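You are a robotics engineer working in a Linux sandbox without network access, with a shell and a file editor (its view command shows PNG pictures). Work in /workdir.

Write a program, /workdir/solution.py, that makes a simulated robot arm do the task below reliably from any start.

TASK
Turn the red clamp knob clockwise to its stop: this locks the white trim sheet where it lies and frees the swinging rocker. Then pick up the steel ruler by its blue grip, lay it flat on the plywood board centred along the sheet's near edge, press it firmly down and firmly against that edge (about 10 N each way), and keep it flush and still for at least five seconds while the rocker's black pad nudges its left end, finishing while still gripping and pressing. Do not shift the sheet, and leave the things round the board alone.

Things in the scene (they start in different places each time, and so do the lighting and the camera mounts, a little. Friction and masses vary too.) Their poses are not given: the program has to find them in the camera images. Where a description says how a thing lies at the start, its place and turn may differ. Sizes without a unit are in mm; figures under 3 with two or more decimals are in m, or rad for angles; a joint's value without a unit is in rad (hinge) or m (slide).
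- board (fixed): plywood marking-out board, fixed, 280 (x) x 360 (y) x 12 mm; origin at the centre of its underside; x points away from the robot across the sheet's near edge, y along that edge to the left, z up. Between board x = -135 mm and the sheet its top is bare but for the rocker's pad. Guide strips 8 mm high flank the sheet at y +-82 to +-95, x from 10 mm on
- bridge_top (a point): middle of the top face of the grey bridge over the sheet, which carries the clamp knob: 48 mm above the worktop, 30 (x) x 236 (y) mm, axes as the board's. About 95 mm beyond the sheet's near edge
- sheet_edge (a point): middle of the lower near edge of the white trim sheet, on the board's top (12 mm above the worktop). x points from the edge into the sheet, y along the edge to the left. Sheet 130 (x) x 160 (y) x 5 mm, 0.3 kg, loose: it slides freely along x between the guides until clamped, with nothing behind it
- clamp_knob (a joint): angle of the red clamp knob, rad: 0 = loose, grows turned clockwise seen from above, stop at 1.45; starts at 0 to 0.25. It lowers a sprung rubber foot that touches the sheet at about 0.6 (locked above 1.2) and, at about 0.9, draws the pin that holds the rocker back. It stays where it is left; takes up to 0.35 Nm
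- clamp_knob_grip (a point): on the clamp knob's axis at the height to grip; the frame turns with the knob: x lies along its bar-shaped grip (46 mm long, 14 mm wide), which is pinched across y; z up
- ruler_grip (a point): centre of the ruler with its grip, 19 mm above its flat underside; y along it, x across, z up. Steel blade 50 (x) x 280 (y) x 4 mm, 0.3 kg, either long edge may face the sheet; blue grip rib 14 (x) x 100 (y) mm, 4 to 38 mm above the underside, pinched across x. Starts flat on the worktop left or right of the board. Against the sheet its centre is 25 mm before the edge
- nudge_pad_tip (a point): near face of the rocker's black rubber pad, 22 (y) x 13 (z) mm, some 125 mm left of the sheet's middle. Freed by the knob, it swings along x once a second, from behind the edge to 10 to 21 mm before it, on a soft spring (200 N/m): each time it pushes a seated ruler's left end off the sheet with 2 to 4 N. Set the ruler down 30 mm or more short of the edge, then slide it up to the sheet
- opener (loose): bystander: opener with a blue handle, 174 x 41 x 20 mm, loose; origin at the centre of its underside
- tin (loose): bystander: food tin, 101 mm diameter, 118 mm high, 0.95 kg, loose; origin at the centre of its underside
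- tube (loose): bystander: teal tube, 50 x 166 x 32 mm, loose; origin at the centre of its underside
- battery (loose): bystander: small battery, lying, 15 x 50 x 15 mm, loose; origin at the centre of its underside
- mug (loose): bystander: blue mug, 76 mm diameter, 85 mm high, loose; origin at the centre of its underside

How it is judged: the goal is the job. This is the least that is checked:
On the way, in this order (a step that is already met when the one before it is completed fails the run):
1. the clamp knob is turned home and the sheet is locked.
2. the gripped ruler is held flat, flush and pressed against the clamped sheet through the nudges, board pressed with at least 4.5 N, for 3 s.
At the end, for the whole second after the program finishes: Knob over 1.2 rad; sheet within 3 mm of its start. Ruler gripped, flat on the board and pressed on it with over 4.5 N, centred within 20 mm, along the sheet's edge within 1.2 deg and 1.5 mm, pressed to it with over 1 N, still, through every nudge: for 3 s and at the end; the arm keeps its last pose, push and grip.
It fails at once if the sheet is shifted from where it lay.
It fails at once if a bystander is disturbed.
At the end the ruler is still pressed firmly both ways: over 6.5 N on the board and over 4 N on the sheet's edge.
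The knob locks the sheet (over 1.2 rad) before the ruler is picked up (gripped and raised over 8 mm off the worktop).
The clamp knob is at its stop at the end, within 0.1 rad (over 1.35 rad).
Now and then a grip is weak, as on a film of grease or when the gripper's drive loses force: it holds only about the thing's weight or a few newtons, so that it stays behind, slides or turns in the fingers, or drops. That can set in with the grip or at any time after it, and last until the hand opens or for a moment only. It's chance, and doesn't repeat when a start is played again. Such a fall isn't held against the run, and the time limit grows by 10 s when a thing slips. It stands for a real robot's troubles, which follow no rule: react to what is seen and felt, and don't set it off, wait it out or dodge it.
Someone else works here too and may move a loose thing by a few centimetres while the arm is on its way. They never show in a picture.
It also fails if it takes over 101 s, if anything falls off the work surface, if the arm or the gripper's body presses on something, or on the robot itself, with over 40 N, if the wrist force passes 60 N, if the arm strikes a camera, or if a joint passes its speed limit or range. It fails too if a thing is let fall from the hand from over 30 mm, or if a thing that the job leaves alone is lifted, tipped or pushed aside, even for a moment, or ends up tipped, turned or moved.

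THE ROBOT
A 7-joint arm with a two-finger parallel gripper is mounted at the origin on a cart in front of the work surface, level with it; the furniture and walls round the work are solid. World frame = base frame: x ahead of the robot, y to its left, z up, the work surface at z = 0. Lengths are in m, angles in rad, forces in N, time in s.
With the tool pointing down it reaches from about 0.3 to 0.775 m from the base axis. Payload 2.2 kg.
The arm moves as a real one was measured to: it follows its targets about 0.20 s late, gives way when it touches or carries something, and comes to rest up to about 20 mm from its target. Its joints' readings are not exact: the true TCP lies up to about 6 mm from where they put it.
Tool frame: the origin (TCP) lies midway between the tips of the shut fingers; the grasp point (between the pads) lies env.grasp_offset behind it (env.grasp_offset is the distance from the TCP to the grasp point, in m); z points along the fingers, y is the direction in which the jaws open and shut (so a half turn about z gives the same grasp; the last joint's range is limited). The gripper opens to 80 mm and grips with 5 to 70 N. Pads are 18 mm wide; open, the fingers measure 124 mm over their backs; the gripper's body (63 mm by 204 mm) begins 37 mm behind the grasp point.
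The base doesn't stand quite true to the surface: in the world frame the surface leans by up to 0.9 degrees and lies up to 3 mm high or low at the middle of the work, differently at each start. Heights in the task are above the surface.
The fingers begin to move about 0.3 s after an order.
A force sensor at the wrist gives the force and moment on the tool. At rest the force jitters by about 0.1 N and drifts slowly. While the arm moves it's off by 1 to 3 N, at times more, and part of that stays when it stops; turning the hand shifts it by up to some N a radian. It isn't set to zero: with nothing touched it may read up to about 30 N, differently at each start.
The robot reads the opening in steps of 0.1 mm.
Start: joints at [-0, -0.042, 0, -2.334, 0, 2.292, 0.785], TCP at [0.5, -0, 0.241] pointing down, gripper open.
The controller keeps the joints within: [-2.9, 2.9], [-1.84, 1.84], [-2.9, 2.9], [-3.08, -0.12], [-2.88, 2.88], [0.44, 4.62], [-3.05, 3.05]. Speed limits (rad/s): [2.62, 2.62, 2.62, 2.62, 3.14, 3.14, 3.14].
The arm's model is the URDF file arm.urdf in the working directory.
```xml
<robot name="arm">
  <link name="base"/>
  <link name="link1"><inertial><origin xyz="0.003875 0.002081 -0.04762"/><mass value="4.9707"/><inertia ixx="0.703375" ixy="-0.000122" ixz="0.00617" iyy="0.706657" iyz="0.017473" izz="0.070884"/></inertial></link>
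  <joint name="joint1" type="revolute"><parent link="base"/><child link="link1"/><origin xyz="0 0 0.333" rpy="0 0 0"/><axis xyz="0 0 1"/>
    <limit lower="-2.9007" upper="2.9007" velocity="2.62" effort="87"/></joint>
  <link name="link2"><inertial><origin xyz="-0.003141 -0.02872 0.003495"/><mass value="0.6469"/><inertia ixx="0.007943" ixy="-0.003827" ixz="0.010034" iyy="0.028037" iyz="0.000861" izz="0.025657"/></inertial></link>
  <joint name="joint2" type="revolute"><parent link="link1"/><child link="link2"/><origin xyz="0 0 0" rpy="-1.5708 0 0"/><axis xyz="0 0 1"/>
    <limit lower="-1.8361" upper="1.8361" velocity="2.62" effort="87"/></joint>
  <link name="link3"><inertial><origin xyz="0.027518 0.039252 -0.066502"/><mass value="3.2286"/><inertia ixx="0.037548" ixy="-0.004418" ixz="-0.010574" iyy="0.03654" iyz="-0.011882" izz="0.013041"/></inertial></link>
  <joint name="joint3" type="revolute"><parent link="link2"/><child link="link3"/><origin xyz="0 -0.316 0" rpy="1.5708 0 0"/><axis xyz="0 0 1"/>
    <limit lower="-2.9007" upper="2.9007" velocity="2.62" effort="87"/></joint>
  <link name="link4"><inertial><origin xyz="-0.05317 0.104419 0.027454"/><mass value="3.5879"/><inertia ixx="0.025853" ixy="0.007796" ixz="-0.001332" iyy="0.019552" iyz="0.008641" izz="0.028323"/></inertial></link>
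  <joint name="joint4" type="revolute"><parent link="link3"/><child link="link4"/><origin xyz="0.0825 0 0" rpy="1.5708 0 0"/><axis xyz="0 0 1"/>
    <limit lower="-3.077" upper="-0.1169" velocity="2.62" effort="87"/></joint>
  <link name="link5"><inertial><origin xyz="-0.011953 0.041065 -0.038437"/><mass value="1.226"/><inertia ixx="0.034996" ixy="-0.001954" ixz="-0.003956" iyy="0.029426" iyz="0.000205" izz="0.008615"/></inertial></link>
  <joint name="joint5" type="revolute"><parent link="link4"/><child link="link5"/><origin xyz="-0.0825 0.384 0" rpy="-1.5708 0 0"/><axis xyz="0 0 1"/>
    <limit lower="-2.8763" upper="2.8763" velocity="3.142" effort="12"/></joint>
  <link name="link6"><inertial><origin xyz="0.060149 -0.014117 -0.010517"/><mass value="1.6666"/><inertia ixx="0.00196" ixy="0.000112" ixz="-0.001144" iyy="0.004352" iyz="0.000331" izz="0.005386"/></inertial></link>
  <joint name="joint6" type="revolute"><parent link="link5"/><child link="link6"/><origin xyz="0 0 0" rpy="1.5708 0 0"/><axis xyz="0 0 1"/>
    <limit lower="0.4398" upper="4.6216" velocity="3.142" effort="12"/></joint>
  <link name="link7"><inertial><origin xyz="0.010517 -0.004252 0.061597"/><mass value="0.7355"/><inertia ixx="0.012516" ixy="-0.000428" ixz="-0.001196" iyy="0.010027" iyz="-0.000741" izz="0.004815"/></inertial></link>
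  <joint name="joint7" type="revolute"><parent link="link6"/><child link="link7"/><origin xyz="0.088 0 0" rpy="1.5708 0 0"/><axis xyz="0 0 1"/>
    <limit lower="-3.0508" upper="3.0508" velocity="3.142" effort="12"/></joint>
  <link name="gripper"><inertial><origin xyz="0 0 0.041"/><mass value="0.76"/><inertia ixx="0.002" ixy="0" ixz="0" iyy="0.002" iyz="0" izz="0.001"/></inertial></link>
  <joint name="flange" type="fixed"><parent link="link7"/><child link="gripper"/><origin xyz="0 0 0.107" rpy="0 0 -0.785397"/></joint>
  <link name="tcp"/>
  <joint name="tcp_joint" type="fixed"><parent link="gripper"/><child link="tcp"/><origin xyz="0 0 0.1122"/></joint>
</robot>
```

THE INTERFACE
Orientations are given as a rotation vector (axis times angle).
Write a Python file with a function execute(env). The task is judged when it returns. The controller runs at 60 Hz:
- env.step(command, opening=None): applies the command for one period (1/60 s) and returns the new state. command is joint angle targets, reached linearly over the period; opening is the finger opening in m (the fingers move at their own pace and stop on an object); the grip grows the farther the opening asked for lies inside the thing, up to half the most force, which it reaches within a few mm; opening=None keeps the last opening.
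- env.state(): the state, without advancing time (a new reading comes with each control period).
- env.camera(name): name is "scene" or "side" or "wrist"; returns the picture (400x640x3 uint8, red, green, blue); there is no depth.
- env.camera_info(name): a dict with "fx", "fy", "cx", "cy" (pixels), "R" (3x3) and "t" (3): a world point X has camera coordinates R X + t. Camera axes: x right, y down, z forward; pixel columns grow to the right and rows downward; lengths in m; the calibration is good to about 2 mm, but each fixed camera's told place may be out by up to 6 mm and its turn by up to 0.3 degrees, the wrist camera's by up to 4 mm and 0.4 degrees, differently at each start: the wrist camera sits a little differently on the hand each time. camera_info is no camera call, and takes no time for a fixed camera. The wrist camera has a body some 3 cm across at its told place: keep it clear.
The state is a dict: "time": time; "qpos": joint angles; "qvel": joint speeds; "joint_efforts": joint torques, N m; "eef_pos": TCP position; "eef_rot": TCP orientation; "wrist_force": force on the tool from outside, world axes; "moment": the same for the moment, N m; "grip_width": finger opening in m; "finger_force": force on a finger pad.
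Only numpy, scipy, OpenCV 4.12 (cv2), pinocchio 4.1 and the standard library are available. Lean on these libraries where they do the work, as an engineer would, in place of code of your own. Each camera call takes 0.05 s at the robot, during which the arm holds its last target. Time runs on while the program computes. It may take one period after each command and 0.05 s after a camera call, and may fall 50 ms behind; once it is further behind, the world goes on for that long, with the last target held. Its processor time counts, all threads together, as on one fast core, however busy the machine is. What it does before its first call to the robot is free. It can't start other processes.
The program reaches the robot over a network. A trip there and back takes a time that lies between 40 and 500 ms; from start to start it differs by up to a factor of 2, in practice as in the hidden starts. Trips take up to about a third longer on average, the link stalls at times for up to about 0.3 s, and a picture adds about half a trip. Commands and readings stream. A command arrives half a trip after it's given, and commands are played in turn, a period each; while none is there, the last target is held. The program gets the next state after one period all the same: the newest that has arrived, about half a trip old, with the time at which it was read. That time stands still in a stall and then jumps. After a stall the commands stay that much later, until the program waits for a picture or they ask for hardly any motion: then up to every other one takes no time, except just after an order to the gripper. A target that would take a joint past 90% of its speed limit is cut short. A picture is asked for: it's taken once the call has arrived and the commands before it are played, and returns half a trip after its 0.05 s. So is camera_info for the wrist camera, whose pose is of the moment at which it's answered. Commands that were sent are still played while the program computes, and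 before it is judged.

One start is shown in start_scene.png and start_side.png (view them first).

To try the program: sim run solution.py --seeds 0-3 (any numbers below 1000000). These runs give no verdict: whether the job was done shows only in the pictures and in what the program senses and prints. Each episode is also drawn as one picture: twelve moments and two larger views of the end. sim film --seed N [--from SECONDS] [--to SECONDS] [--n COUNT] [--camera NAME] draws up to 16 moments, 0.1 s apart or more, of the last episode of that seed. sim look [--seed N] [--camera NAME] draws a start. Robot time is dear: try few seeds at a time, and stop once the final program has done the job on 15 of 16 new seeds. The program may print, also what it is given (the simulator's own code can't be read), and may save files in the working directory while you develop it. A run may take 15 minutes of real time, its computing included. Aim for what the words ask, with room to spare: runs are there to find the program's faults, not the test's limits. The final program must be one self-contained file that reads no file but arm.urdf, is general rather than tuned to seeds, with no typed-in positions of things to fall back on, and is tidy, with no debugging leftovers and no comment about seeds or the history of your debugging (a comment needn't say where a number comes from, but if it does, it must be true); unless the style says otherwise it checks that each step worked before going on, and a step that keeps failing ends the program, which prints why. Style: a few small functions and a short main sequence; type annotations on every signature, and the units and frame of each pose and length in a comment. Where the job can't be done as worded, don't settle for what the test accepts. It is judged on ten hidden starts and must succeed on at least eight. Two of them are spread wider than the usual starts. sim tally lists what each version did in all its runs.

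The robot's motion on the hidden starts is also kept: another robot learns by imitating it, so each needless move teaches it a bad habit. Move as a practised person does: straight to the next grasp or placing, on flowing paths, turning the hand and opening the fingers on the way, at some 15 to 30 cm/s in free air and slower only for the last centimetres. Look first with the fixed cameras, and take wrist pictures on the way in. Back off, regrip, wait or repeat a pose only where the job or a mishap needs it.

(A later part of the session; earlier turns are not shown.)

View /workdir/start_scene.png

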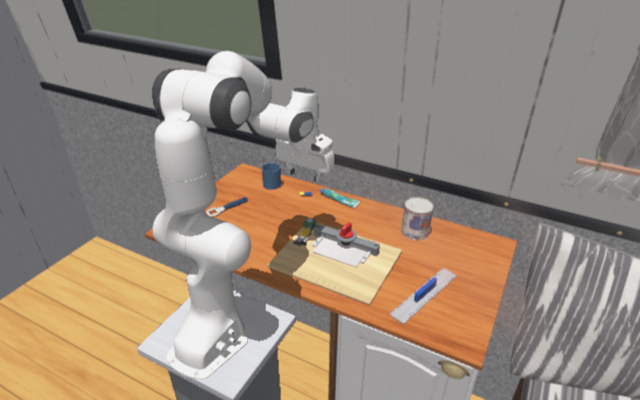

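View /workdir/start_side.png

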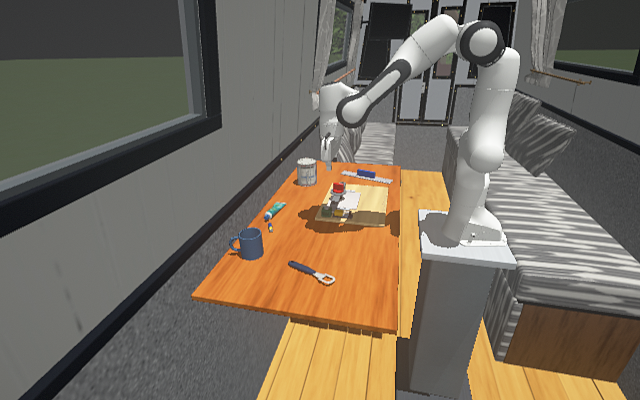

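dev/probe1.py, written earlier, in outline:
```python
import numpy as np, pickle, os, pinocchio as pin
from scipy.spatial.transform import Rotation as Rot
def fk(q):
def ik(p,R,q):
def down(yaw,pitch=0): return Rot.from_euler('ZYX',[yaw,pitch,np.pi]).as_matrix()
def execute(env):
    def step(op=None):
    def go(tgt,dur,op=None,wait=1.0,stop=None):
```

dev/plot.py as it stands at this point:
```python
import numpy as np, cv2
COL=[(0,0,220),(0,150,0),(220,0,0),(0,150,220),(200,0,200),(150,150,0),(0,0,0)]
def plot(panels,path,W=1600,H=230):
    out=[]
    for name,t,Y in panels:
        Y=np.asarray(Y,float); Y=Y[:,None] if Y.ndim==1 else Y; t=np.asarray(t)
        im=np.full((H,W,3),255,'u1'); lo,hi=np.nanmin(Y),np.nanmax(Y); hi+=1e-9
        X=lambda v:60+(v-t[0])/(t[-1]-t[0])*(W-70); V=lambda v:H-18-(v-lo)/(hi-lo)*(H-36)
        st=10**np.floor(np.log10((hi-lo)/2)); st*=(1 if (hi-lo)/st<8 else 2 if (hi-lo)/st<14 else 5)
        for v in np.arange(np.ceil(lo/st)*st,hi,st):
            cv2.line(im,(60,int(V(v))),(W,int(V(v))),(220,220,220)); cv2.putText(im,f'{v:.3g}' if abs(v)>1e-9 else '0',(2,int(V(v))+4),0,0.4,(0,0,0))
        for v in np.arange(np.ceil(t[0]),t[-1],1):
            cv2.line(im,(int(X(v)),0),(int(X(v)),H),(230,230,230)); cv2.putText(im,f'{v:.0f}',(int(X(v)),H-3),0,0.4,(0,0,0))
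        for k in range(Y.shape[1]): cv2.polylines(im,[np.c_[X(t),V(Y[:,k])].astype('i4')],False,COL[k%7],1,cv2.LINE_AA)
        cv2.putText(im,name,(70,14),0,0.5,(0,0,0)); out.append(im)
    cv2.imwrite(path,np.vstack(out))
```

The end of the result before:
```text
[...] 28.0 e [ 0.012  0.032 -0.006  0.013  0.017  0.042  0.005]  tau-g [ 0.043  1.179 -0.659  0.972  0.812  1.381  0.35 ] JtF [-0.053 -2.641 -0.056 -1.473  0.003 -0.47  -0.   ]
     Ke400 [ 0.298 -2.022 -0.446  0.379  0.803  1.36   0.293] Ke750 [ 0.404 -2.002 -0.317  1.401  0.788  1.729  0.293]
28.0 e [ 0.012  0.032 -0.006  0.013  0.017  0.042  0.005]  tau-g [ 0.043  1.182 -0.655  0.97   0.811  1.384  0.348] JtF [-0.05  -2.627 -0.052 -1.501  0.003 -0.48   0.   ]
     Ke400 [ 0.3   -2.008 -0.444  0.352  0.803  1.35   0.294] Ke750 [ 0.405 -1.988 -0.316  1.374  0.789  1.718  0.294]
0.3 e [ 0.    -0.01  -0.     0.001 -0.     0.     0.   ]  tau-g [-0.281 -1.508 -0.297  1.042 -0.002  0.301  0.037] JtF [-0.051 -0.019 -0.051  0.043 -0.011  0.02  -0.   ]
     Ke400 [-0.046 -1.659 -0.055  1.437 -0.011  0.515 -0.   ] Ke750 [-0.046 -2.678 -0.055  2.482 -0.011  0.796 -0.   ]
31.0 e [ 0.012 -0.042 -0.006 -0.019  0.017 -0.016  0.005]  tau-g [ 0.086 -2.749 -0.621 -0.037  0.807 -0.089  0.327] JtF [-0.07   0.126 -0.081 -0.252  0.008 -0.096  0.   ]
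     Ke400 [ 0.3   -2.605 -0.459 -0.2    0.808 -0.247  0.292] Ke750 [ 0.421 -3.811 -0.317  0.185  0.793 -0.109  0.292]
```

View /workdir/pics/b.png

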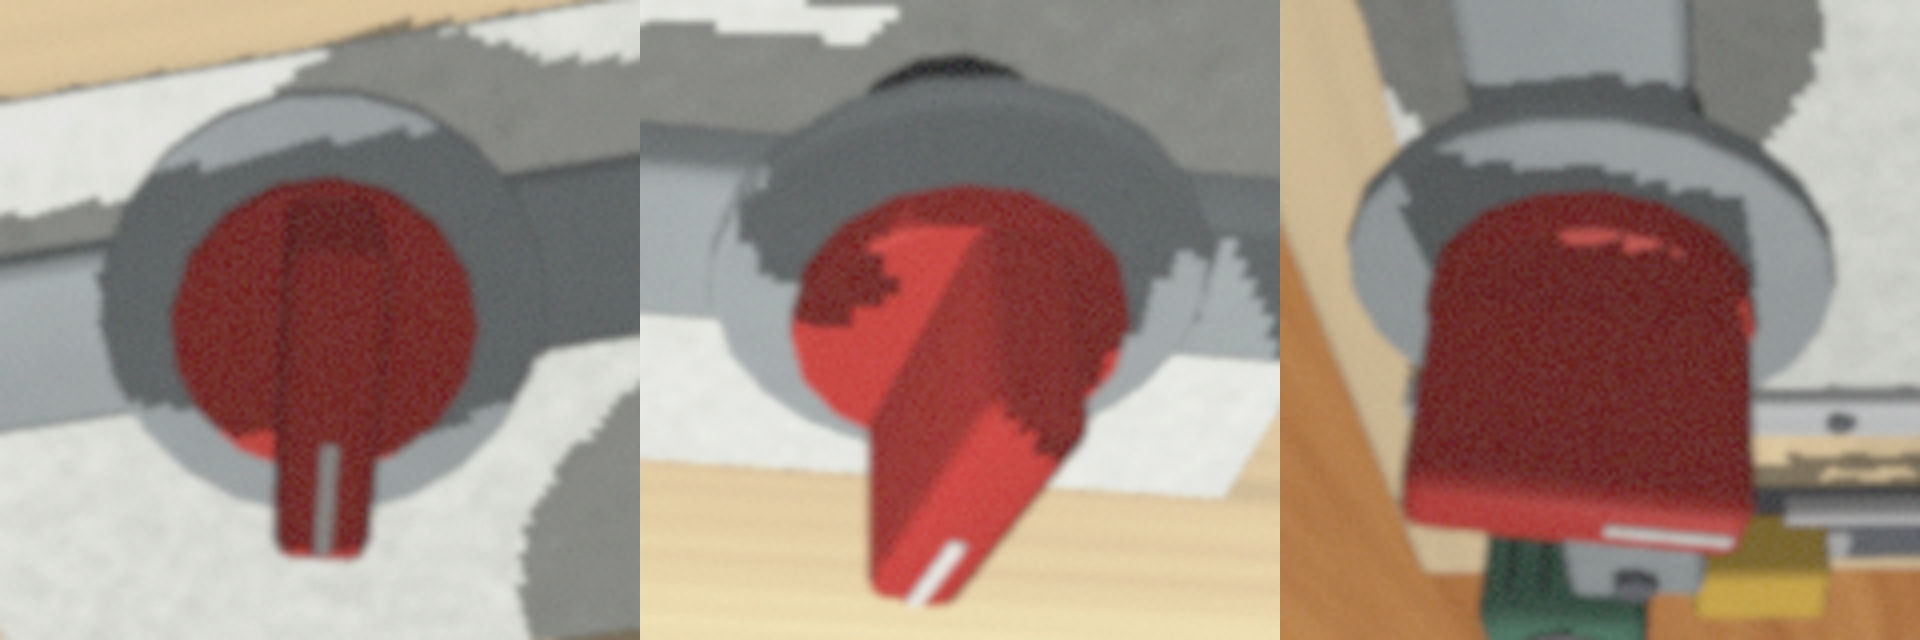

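```bash
cd /workdir; cat > dev/a3.py <<'E'
import sys; sys.path.insert(0,'dev')
from probe1 import *; from plot import plot; import cv2
from scipy.signal import savgol_filter
from scipy.optimize import least_squares
np.set_printoptions(precision=3,suppress=True,linewidth=160)
log,pics=pickle.load(open('data/p2.pkl','rb'))
def tri(obs):
    A=np.zeros((3,3));b=np.zeros(3)
    for k,(u,v) in obs:
        c=pics[k][1]; d=c['R'].T@[(u-.375-c['cx'])/c['fx'],(v-.375-c['cy'])/c['fy'],1]; d/=np.linalg.norm(d); P=np.eye(3)-np.outer(d,d); A+=P; b+=P@(-c['R'].T@c['t'])
    return np.linalg.solve(A,b)*1e3
print(tri([(1,(330/4+250,445/4+100)),(2,(318/4+270,543/4+70)),(3,(325/4+200,531/4+130))]))
print(tri([(1,(322/4+250,553/4+100)),(2,(277/4+270,603/4+70)),(3,(453/4+200,543/4+130))]))
print('bolt L',tri([(1,(173.4,202.4)),(2,(799.4-640,125.4)),(4,(512.4,195.4))]))
print('bolt R',tri([(1,(500.4,151.4)),(2,(1163.4-640,155.4))]))
print('green top',tri([(1,(97.4,184.4)),(2,(692.4-640,87.4)),(4,(585.4,106.4))]))
print('disc centre',tri([(1,(325/4+250,322/4+100)),(2,(320/4+270,322/4+70))]))
print('collar centre',tri([(1,(322/4+250,295/4+100)),(2,(320/4+270,275/4+70)),(3,(312/4+200,262/4+130))]))
print('board corner',tri([(1,(193,376)),(2,(803-640,233)),(4,(113,25))]))
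qc=np.array([l[0] for l in log]); g=lambda k:np.array([l[1][k] for l in log]); t=g('time')
_,u=np.unique(t,return_index=True); T=np.arange(0.3,21.5,1/60)
I=lambda Y:np.array([np.interp(T,t[u],y) for y in Y[u].T]).T
q=I(g('qpos'));v=I(g('qvel'));tau=I(g('joint_efforts')); a=savgol_filter(v,9,2,deriv=1,delta=1/60,axis=0)
ok=np.array([np.abs(t-x).min()<0.02 for x in T])
r=np.array([tau[i]-pin.rnea(M,D,q[i],v[i],a[i]) for i in range(len(T))])
Js=np.array([pin.computeFrameJacobian(M,D,x,F,pin.LOCAL_WORLD_ALIGNED) for x in q])
for j in range(7):
    m=ok&(np.abs(v[:,j])>0.02)
    if m.sum()<20: continue
    A=np.c_[np.sign(v[m,j]),v[m,j],np.ones(m.sum()),a[m,j]]; c=np.linalg.lstsq(A,r[m,j],rcond=None)[0]; print(j,c,np.std(A@c-r[m,j]),Js[m,2,j].mean())
# controller side
G=np.array([pin.computeGeneralizedGravity(M,D,x).copy() for x in g('qpos')])
idx=[i for i in range(40,len(t)-1) if np.ptp(qc[i-40:i+1],axis=0).max()<1e-6 and np.abs(qc[i+1]-qc[i]).max()>0]+[20,len(t)-1]
Q=g('qpos');TA=g('joint_efforts')-G
def res(p):
    o=[]
    for i in idx:
        J=pin.computeFrameJacobian(M,D,Q[i],F,pin.LOCAL_WORLD_ALIGNED); 
        off=D.oMf[F].rotation@[0,0,p[9]]; J=J.copy(); J[:3]+=np.cross(J[3:].T,off).T
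        K=np.diag(p[:7])+J.T@np.diag([p[7]]*3+[p[8]]*3)@J
        o.append(K@(qc[i]-Q[i])+p[10:17]-TA[i-10:i].mean(0))
    return np.r_[np.ravel(o),1e-3*(p[:7]-[40,30,50,25,35,25,10])]
s=least_squares(res,np.r_[40,30,50,25,35,25,10,400,15,0,np.zeros(7)]); print(s.x,np.std(s.fun))
E
python dev/a3.py
```

```text
[528.741 -95.957  94.215]
[513.229 -90.828  94.216]
bolt L [548.263   9.297  51.779]
bolt R [ 522.451 -201.765   55.67 ]
green top [573.151  51.052  51.685]
disc centre [535.52  -97.957  62.031]
collar centre [533.727 -97.797  50.852]
board corner [347.072 106.628  10.101]
0 [ 0.884  0.25  -0.37   0.188] 0.1513947623024468 0.0
1 [ 1.141 -0.026 -2.12   0.189] 0.21660738991269637 -0.4812639500808075
3 [ 0.901 -0.066  1.09   0.144] 0.11781428691917678 0.332868684126943
4 [0.811 0.203 0.213 0.023] 0.09830660227924128 0.016774533145902007
5 [ 0.729 -0.119  0.293 -0.022] 0.17007905533861808 0.049705340578964856
6 [ 0.381  0.044 -0.002  0.051] 0.03461821973384955 9.703977161403626e-20
[ 43.87   30.425  46.805  25.081  34.678  25.526  10.363 393.469  14.703  -0.108  -0.342   0.049  -0.257  -0.061   0.016  -0.036   0.044] 0.025566671454172206
```

```bash
cd /workdir; cat > dev/vis.py <<'E'
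from __future__ import annotations

from dataclasses import dataclass
from typing import Any, Callable, NamedTuple

import cv2
import numpy as np
import pinocchio as pin
from scipy.optimize import least_squares

Array = np.ndarray
Pose = pin.SE3


class Box(NamedTuple):
    """An upright box in its thing's frame (m)."""
    x: tuple[float, float]
    y: tuple[float, float]
    z: tuple[float, float]


BOARD = Box((-0.14, 0.14), (-0.18, 0.18), (0.0, 0.012))
BLADE = Box((-0.025, 0.025), (-0.14, 0.14), (0.0, 0.004))
RIB = Box((-0.007, 0.007), (-0.05, 0.05), (0.004, 0.038))
SHEET = Box((0.0, 0.13), (-0.08, 0.08), (0.0, 0.005))
KNOB_X, KNOB_TOP = 0.075, 0.094


class Failure(Exception):
    """A step did not work; the message says why."""


def pose_at(x: float = 0.0, y: float = 0.0, z: float = 0.0, yaw: float = 0.0) -> Pose:
    return Pose(pin.rpy.rpyToMatrix(0.0, 0.0, yaw), np.array([x, y, z]))


def carry(pose: Pose, points: Array) -> Array:
    return points @ pose.rotation.T + pose.translation


def yaw_of(pose: Pose) -> float:
    return float(np.arctan2(pose.rotation[1, 0], pose.rotation[0, 0]))


class View:
    def __init__(self, image: Array, info: dict[str, Any], pose: Pose | None = None) -> None:
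        self.pose = Pose(info["R"], info["t"]).inverse() if pose is None else pose
        self.focal = np.array([info["fx"], info["fy"]])
        self.centre = np.array([info["cx"], info["cy"]])
        r, g, b = cv2.split(cv2.GaussianBlur(image.astype(np.float32), (3, 3), 0.7) + 4.0)
        self.tint = (b - r) / (b + r)
        self.red = (g < 0.45 * r + 0.35 * b) & (g < 1.25 * b + 6) & (r > 1.45 * np.maximum(g, b))
        self.blue = b > 1.25 * np.maximum(r, g)

    def project(self, points: Array) -> Array:
        local = carry(self.pose.inverse(), points)
        return local[..., :2] / np.maximum(local[..., 2:], 1e-3) * self.focal + self.centre

    def on_plane(self, pixels: Array, plane: Pose) -> Array:
        camera = plane.inverse() * self.pose
        rays = np.c_[(pixels - self.centre) / self.focal, np.ones(len(pixels))] @ camera.rotation.T
        return camera.translation - rays * camera.translation[2] / rays[:, 2:]

    def tint_at(self, pixels: Array) -> Array:
        return cv2.remap(self.tint, pixels.astype(np.float32), None, cv2.INTER_LINEAR, borderValue=np.nan)


def blob_centres(mask: Array, count: int) -> Array:
    _, _, stats, centres = cv2.connectedComponentsWithStats(mask.astype(np.uint8))
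    areas = stats[1:, cv2.CC_STAT_AREA]
    return centres[1:][[i for i in np.argsort(-areas)[:count] if areas[i] >= 12]].reshape(-1, 2)


def outline(box: Box, eye: Array, step: float) -> tuple[Array, Array]:
    points, normals = [], []
    for axis in (0, 1):
        low, high = box[1 - axis]
        count = max(3, round((high - low) / step))
        for sign, face in zip((-1, 1), box[axis]):
            side = np.zeros((count, 3))
            side[:, axis] = face
            side[:, 1 - axis] = np.linspace(low, high, count + 2)[1:-1]
            side[:, 2] = box.z[0] if sign * (eye[axis] - face) > 0 else box.z[1]
            points.append(side)
            normals.append(np.tile(sign * np.eye(3)[axis], (count, 1)))
    return np.vstack(points), np.vstack(normals)


def search(views: list[View], box: Box, pivot: Array, places: Array, yaws: Array, span: float,
           tint: tuple[float, float]) -> tuple[Pose, float]:
    points, normals = outline(box, np.zeros(3), 0.035)
    probes = np.stack([points - 0.009 * normals, points + 0.009 * normals]) - pivot
    turns = np.array([pin.rpy.rpyToMatrix(0.0, 0.0, yaw) for yaw in yaws])
    shifts = np.array([(x, y, 0.0) for x in (-span, 0, span) for y in (-span, 0, span)])
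    places = (places[:, None] + shifts).reshape(-1, 3)
    world = places[:, None, None, None] + np.einsum("aij,spj->aspi", turns, probes)
    score = np.zeros(world.shape[:2])
    for view in views:
        seen = view.tint_at(view.project(world.reshape(-1, 2 * len(points), 3))).reshape(world.shape[:-1])
        inside, outside = seen[:, :, 0], seen[:, :, 1]
        score += np.mean((inside > tint[0]) & (inside < tint[1]) & (inside - outside > 0.1), axis=-1)
    place, turn = np.unravel_index(np.argmax(score), score.shape)
    return pose_at(*places[place], yaws[turn]) * pose_at(*-pivot), float(score[place, turn])


def fit(view: View, boxes: list[Box], guess: Pose, spread: Array, reaches: tuple[int, ...]) -> tuple[Pose, float]:
    def moved(delta: Array) -> Pose:
        return guess * Pose(pin.exp3(delta[3:] * spread[3:]), delta[:3] * spread[:3])

    delta = np.zeros(6)
    for reach in reaches:
        pose = moved(delta)
        eye = pose.actInv(view.pose.translation)
        points, normals = map(np.vstack, zip(*[outline(box, eye, min(0.01, 0.2 * (box.x[1] - box.x[0]))) for box in boxes]))
        pixels = view.project(carry(pose, points))
        along = view.project(carry(pose, points + 1e-3 * np.cross([0, 0, 1], normals))) - pixels
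        out = np.c_[-along[:, 1], along[:, 0]] / np.linalg.norm(along, axis=1, keepdims=True)
        offsets = np.arange(-reach - 1.5, reach + 1.6, 0.5)
        profile = view.tint_at(pixels[:, None] + offsets[:, None] * out[:, None])
        drop = np.nan_to_num(profile[:, :-6] - profile[:, 6:])
        visible = np.isfinite(profile[:, len(offsets) // 2])
        found = visible & (drop.max(axis=1) > 0.08)
        if found.sum() < 10:
            return guess, 0.0
        peak = np.maximum(drop - 0.7 * drop.max(axis=1, keepdims=True), 0)[found]
        peak *= np.abs(np.arange(peak.shape[1]) - peak.argmax(axis=1)[:, None]) <= 4
        edges = pixels[found] + out[found] * (peak @ offsets[3:-3] / peak.sum(axis=1))[:, None]

        def misfit(delta: Array) -> Array:
            return np.sum((view.project(carry(moved(delta), points[found])) - edges) * out[found], axis=1)

        scale = 0.15 * reach
        delta = least_squares(lambda d: np.r_[np.arcsinh(misfit(d) / scale) / 2, d], delta, method="lm", xtol=1e-3, ftol=1e-3, max_nfev=80).x
    return moved(delta), float(np.sum(np.abs(misfit(delta)) < 1.5) / visible.sum())
E
cat > dev/t1.py <<'E'
import sys,pickle,time; sys.path.insert(0,'dev')
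from vis import *
np.set_printoptions(precision=1,suppress=True,linewidth=160)
def show(p): return np.r_[p.translation*1e3,np.degrees(pin.rpy.matrixToRpy(p.rotation))]
def rect(view,img,pose,z,xr,yr,res):
    xs=np.arange(xr[1],xr[0],-res); ys=np.arange(yr[1],yr[0],-res); X,Y=np.meshgrid(xs,ys,indexing='ij')
    return cv2.remap(img,view.project(carry(pose,np.stack([X,Y,X*0+z],-1))).astype('f4'),None,cv2.INTER_CUBIC)
tiles=[];masks=[]
for i in range(12):
    d=pickle.load(open(f'data/s{i}.pkl','rb')); t0=time.process_time()
    vs=[View(*d[c]) for c in ('scene','side')]; t1=time.process_time()
    pl=np.vstack([v.on_plane(blob_centres(v.red,2),pose_at(z=0.075)) for v in vs])
    b,s=search(vs,BOARD,np.array([KNOB_X,0,0]),pl,np.radians(np.arange(-50,51,2.5)),0.008,(-0.45,0.0)); t2=time.process_time()
    pl=np.vstack([v.on_plane(blob_centres(v.blue,5),pose_at(z=0.021)) for v in vs])
    r,s2=search(vs,BLADE,np.zeros(3),pl,np.radians(np.arange(0,180,4)),0.008,(-0.2,0.15)); t3=time.process_time()
    w=View(*d['wrist']); w.tint[295:]=np.nan
    f,qq=fit(w,[BOARD],b,np.array([.02,.02,.005,.01,.01,.1]),(24,8,3)); t4=time.process_time()
    print(i,show(b)[[0,1,5]],round(s,2),show(f),round(qq,2),'ruler',show(r)[[0,1,5]],round(s2,2),np.diff([t0,t1,t2,t3,t4])*1e3)
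    im=rect(w,d['wrist'][0],f,0.048,(-0.03,0.13),(-0.16,0.16),0.0005); 
    for x in (0.06,0.09): cv2.line(im,(0,int((0.13-x)/.0005)),(640,int((0.13-x)/.0005)),(0,255,0))
    for y in (-.118,0,.118): cv2.line(im,(int((0.16-y)/.0005),0),(int((0.16-y)/.0005),320),(0,255,0))
    tiles.append(im)
    m=[]
    for v,c in zip(vs,('scene','side')):
        a=d[c][0].copy(); a[v.red]=(255,0,255); a[v.blue]=(0,255,255); m.append(a[130:330,150:470])
    masks.append(np.hstack(m))
cv2.imwrite('pics/a.png',np.vstack([np.hstack(tiles[i*3:i*3+3]) for i in range(4)])[:,:,::-1])
cv2.imwrite('pics/b.png',np.vstack([np.hstack(masks[i*3:i*3+3]) for i in range(4)])[:,:,::-1])
E
OMP_NUM_THREADS=1 python dev/t1.py
```

View /workdir/pics/a.png

View /workdir/pics/b.png

```text
0 [527.  -53.3 -10. ] 1.44 [533.2 -62.9   4.    0.1  -0.3  -8.5] 1.0 ruler [ 475.8 -413.6  104. ] 1.18 [100.5  19.3  39.4  24.3]
1 [517.9 -94.1   7.5] 1.67 [ 519.  -104.3    1.9   -0.5    0.5    9.7] 0.96 ruler [491.4 223.    0. ] 1.82 [11.5  9.9 62.3 21.2]
2 [461.3 -51.7 -10. ] 1.39 [465.6 -54.2  -2.1  -0.   -0.1  -7.2] 0.49 ruler [ 487.9 -436.1  176. ] 1.23 [10.6 13.3 26.5 19.3]
3 [545.5   9.9   0. ] 1.58 [551.6   4.3  -1.2  -0.3  -1.    2.5] 0.99 ruler [ 428.1 -333.    60. ] 1.73 [10.6 10.6 33.3 18.3]
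4 [471.1 -38.3  -7.5] 1.81 [477.  -56.4   0.2  -0.6  -0.   -7.1] 0.96 ruler [443.5 382.8 108. ] 1.41 [13.7 12.7 23.1 15.6]
5 [436.6  75.1  -5. ] 1.64 [446.   64.3  -3.5  -0.1  -0.4  -3.5] 0.94 ruler [ 405.  -345.4  152. ] 1.55 [10.  12.1 50.2 38.1]
6 [ 431.6 -106.9   -2.5] 1.83 [ 433.9 -119.4    7.2   -0.2    0.3   -1.5] 1.0 ruler [ 447.  -441.9  140. ] 1.64 [11.3 28.  40.6 21.7]
7 [538.8  -2.7  -7.5] 1.56 [543.6  -4.    2.1  -0.   -0.5  -4.2] 1.0 ruler [514.  334.4 172. ] 1.5 [20.5 15.4 24.7 16.7]
8 [516.   17.5   7.5] 1.83 [520.4  17.6  -0.6  -0.8   0.1   6.3] 0.94 ruler [ 498.5 -369.4  108. ] 1.5 [11.8 12.2  8.5 16.2]
9 [541.1 -36.5   5. ] 1.39 [551.2 -56.8   1.1  -0.8   0.    6.3] 0.96 ruler [ 414.  -418.1   24. ] 1.55 [12.3 14.  23.3 22.8]
10 [ 512.1 -144.7   -7.5] 1.56 [ 513.2 -157.4    1.9   -0.1    0.1   -5.9] 1.0 ruler [547.7 432.3 100. ] 1.18 [24.2 12.5  9.7 21.6]
11 [ 452.1 -157.6   -7.5] 1.11 [ 470.4 -165.9   -1.3   -1.3   -0.7   -8.3] 0.99 ruler [409.7 269.9 124. ] 1.23 [11.5 14.1 38.5 21.9]
```

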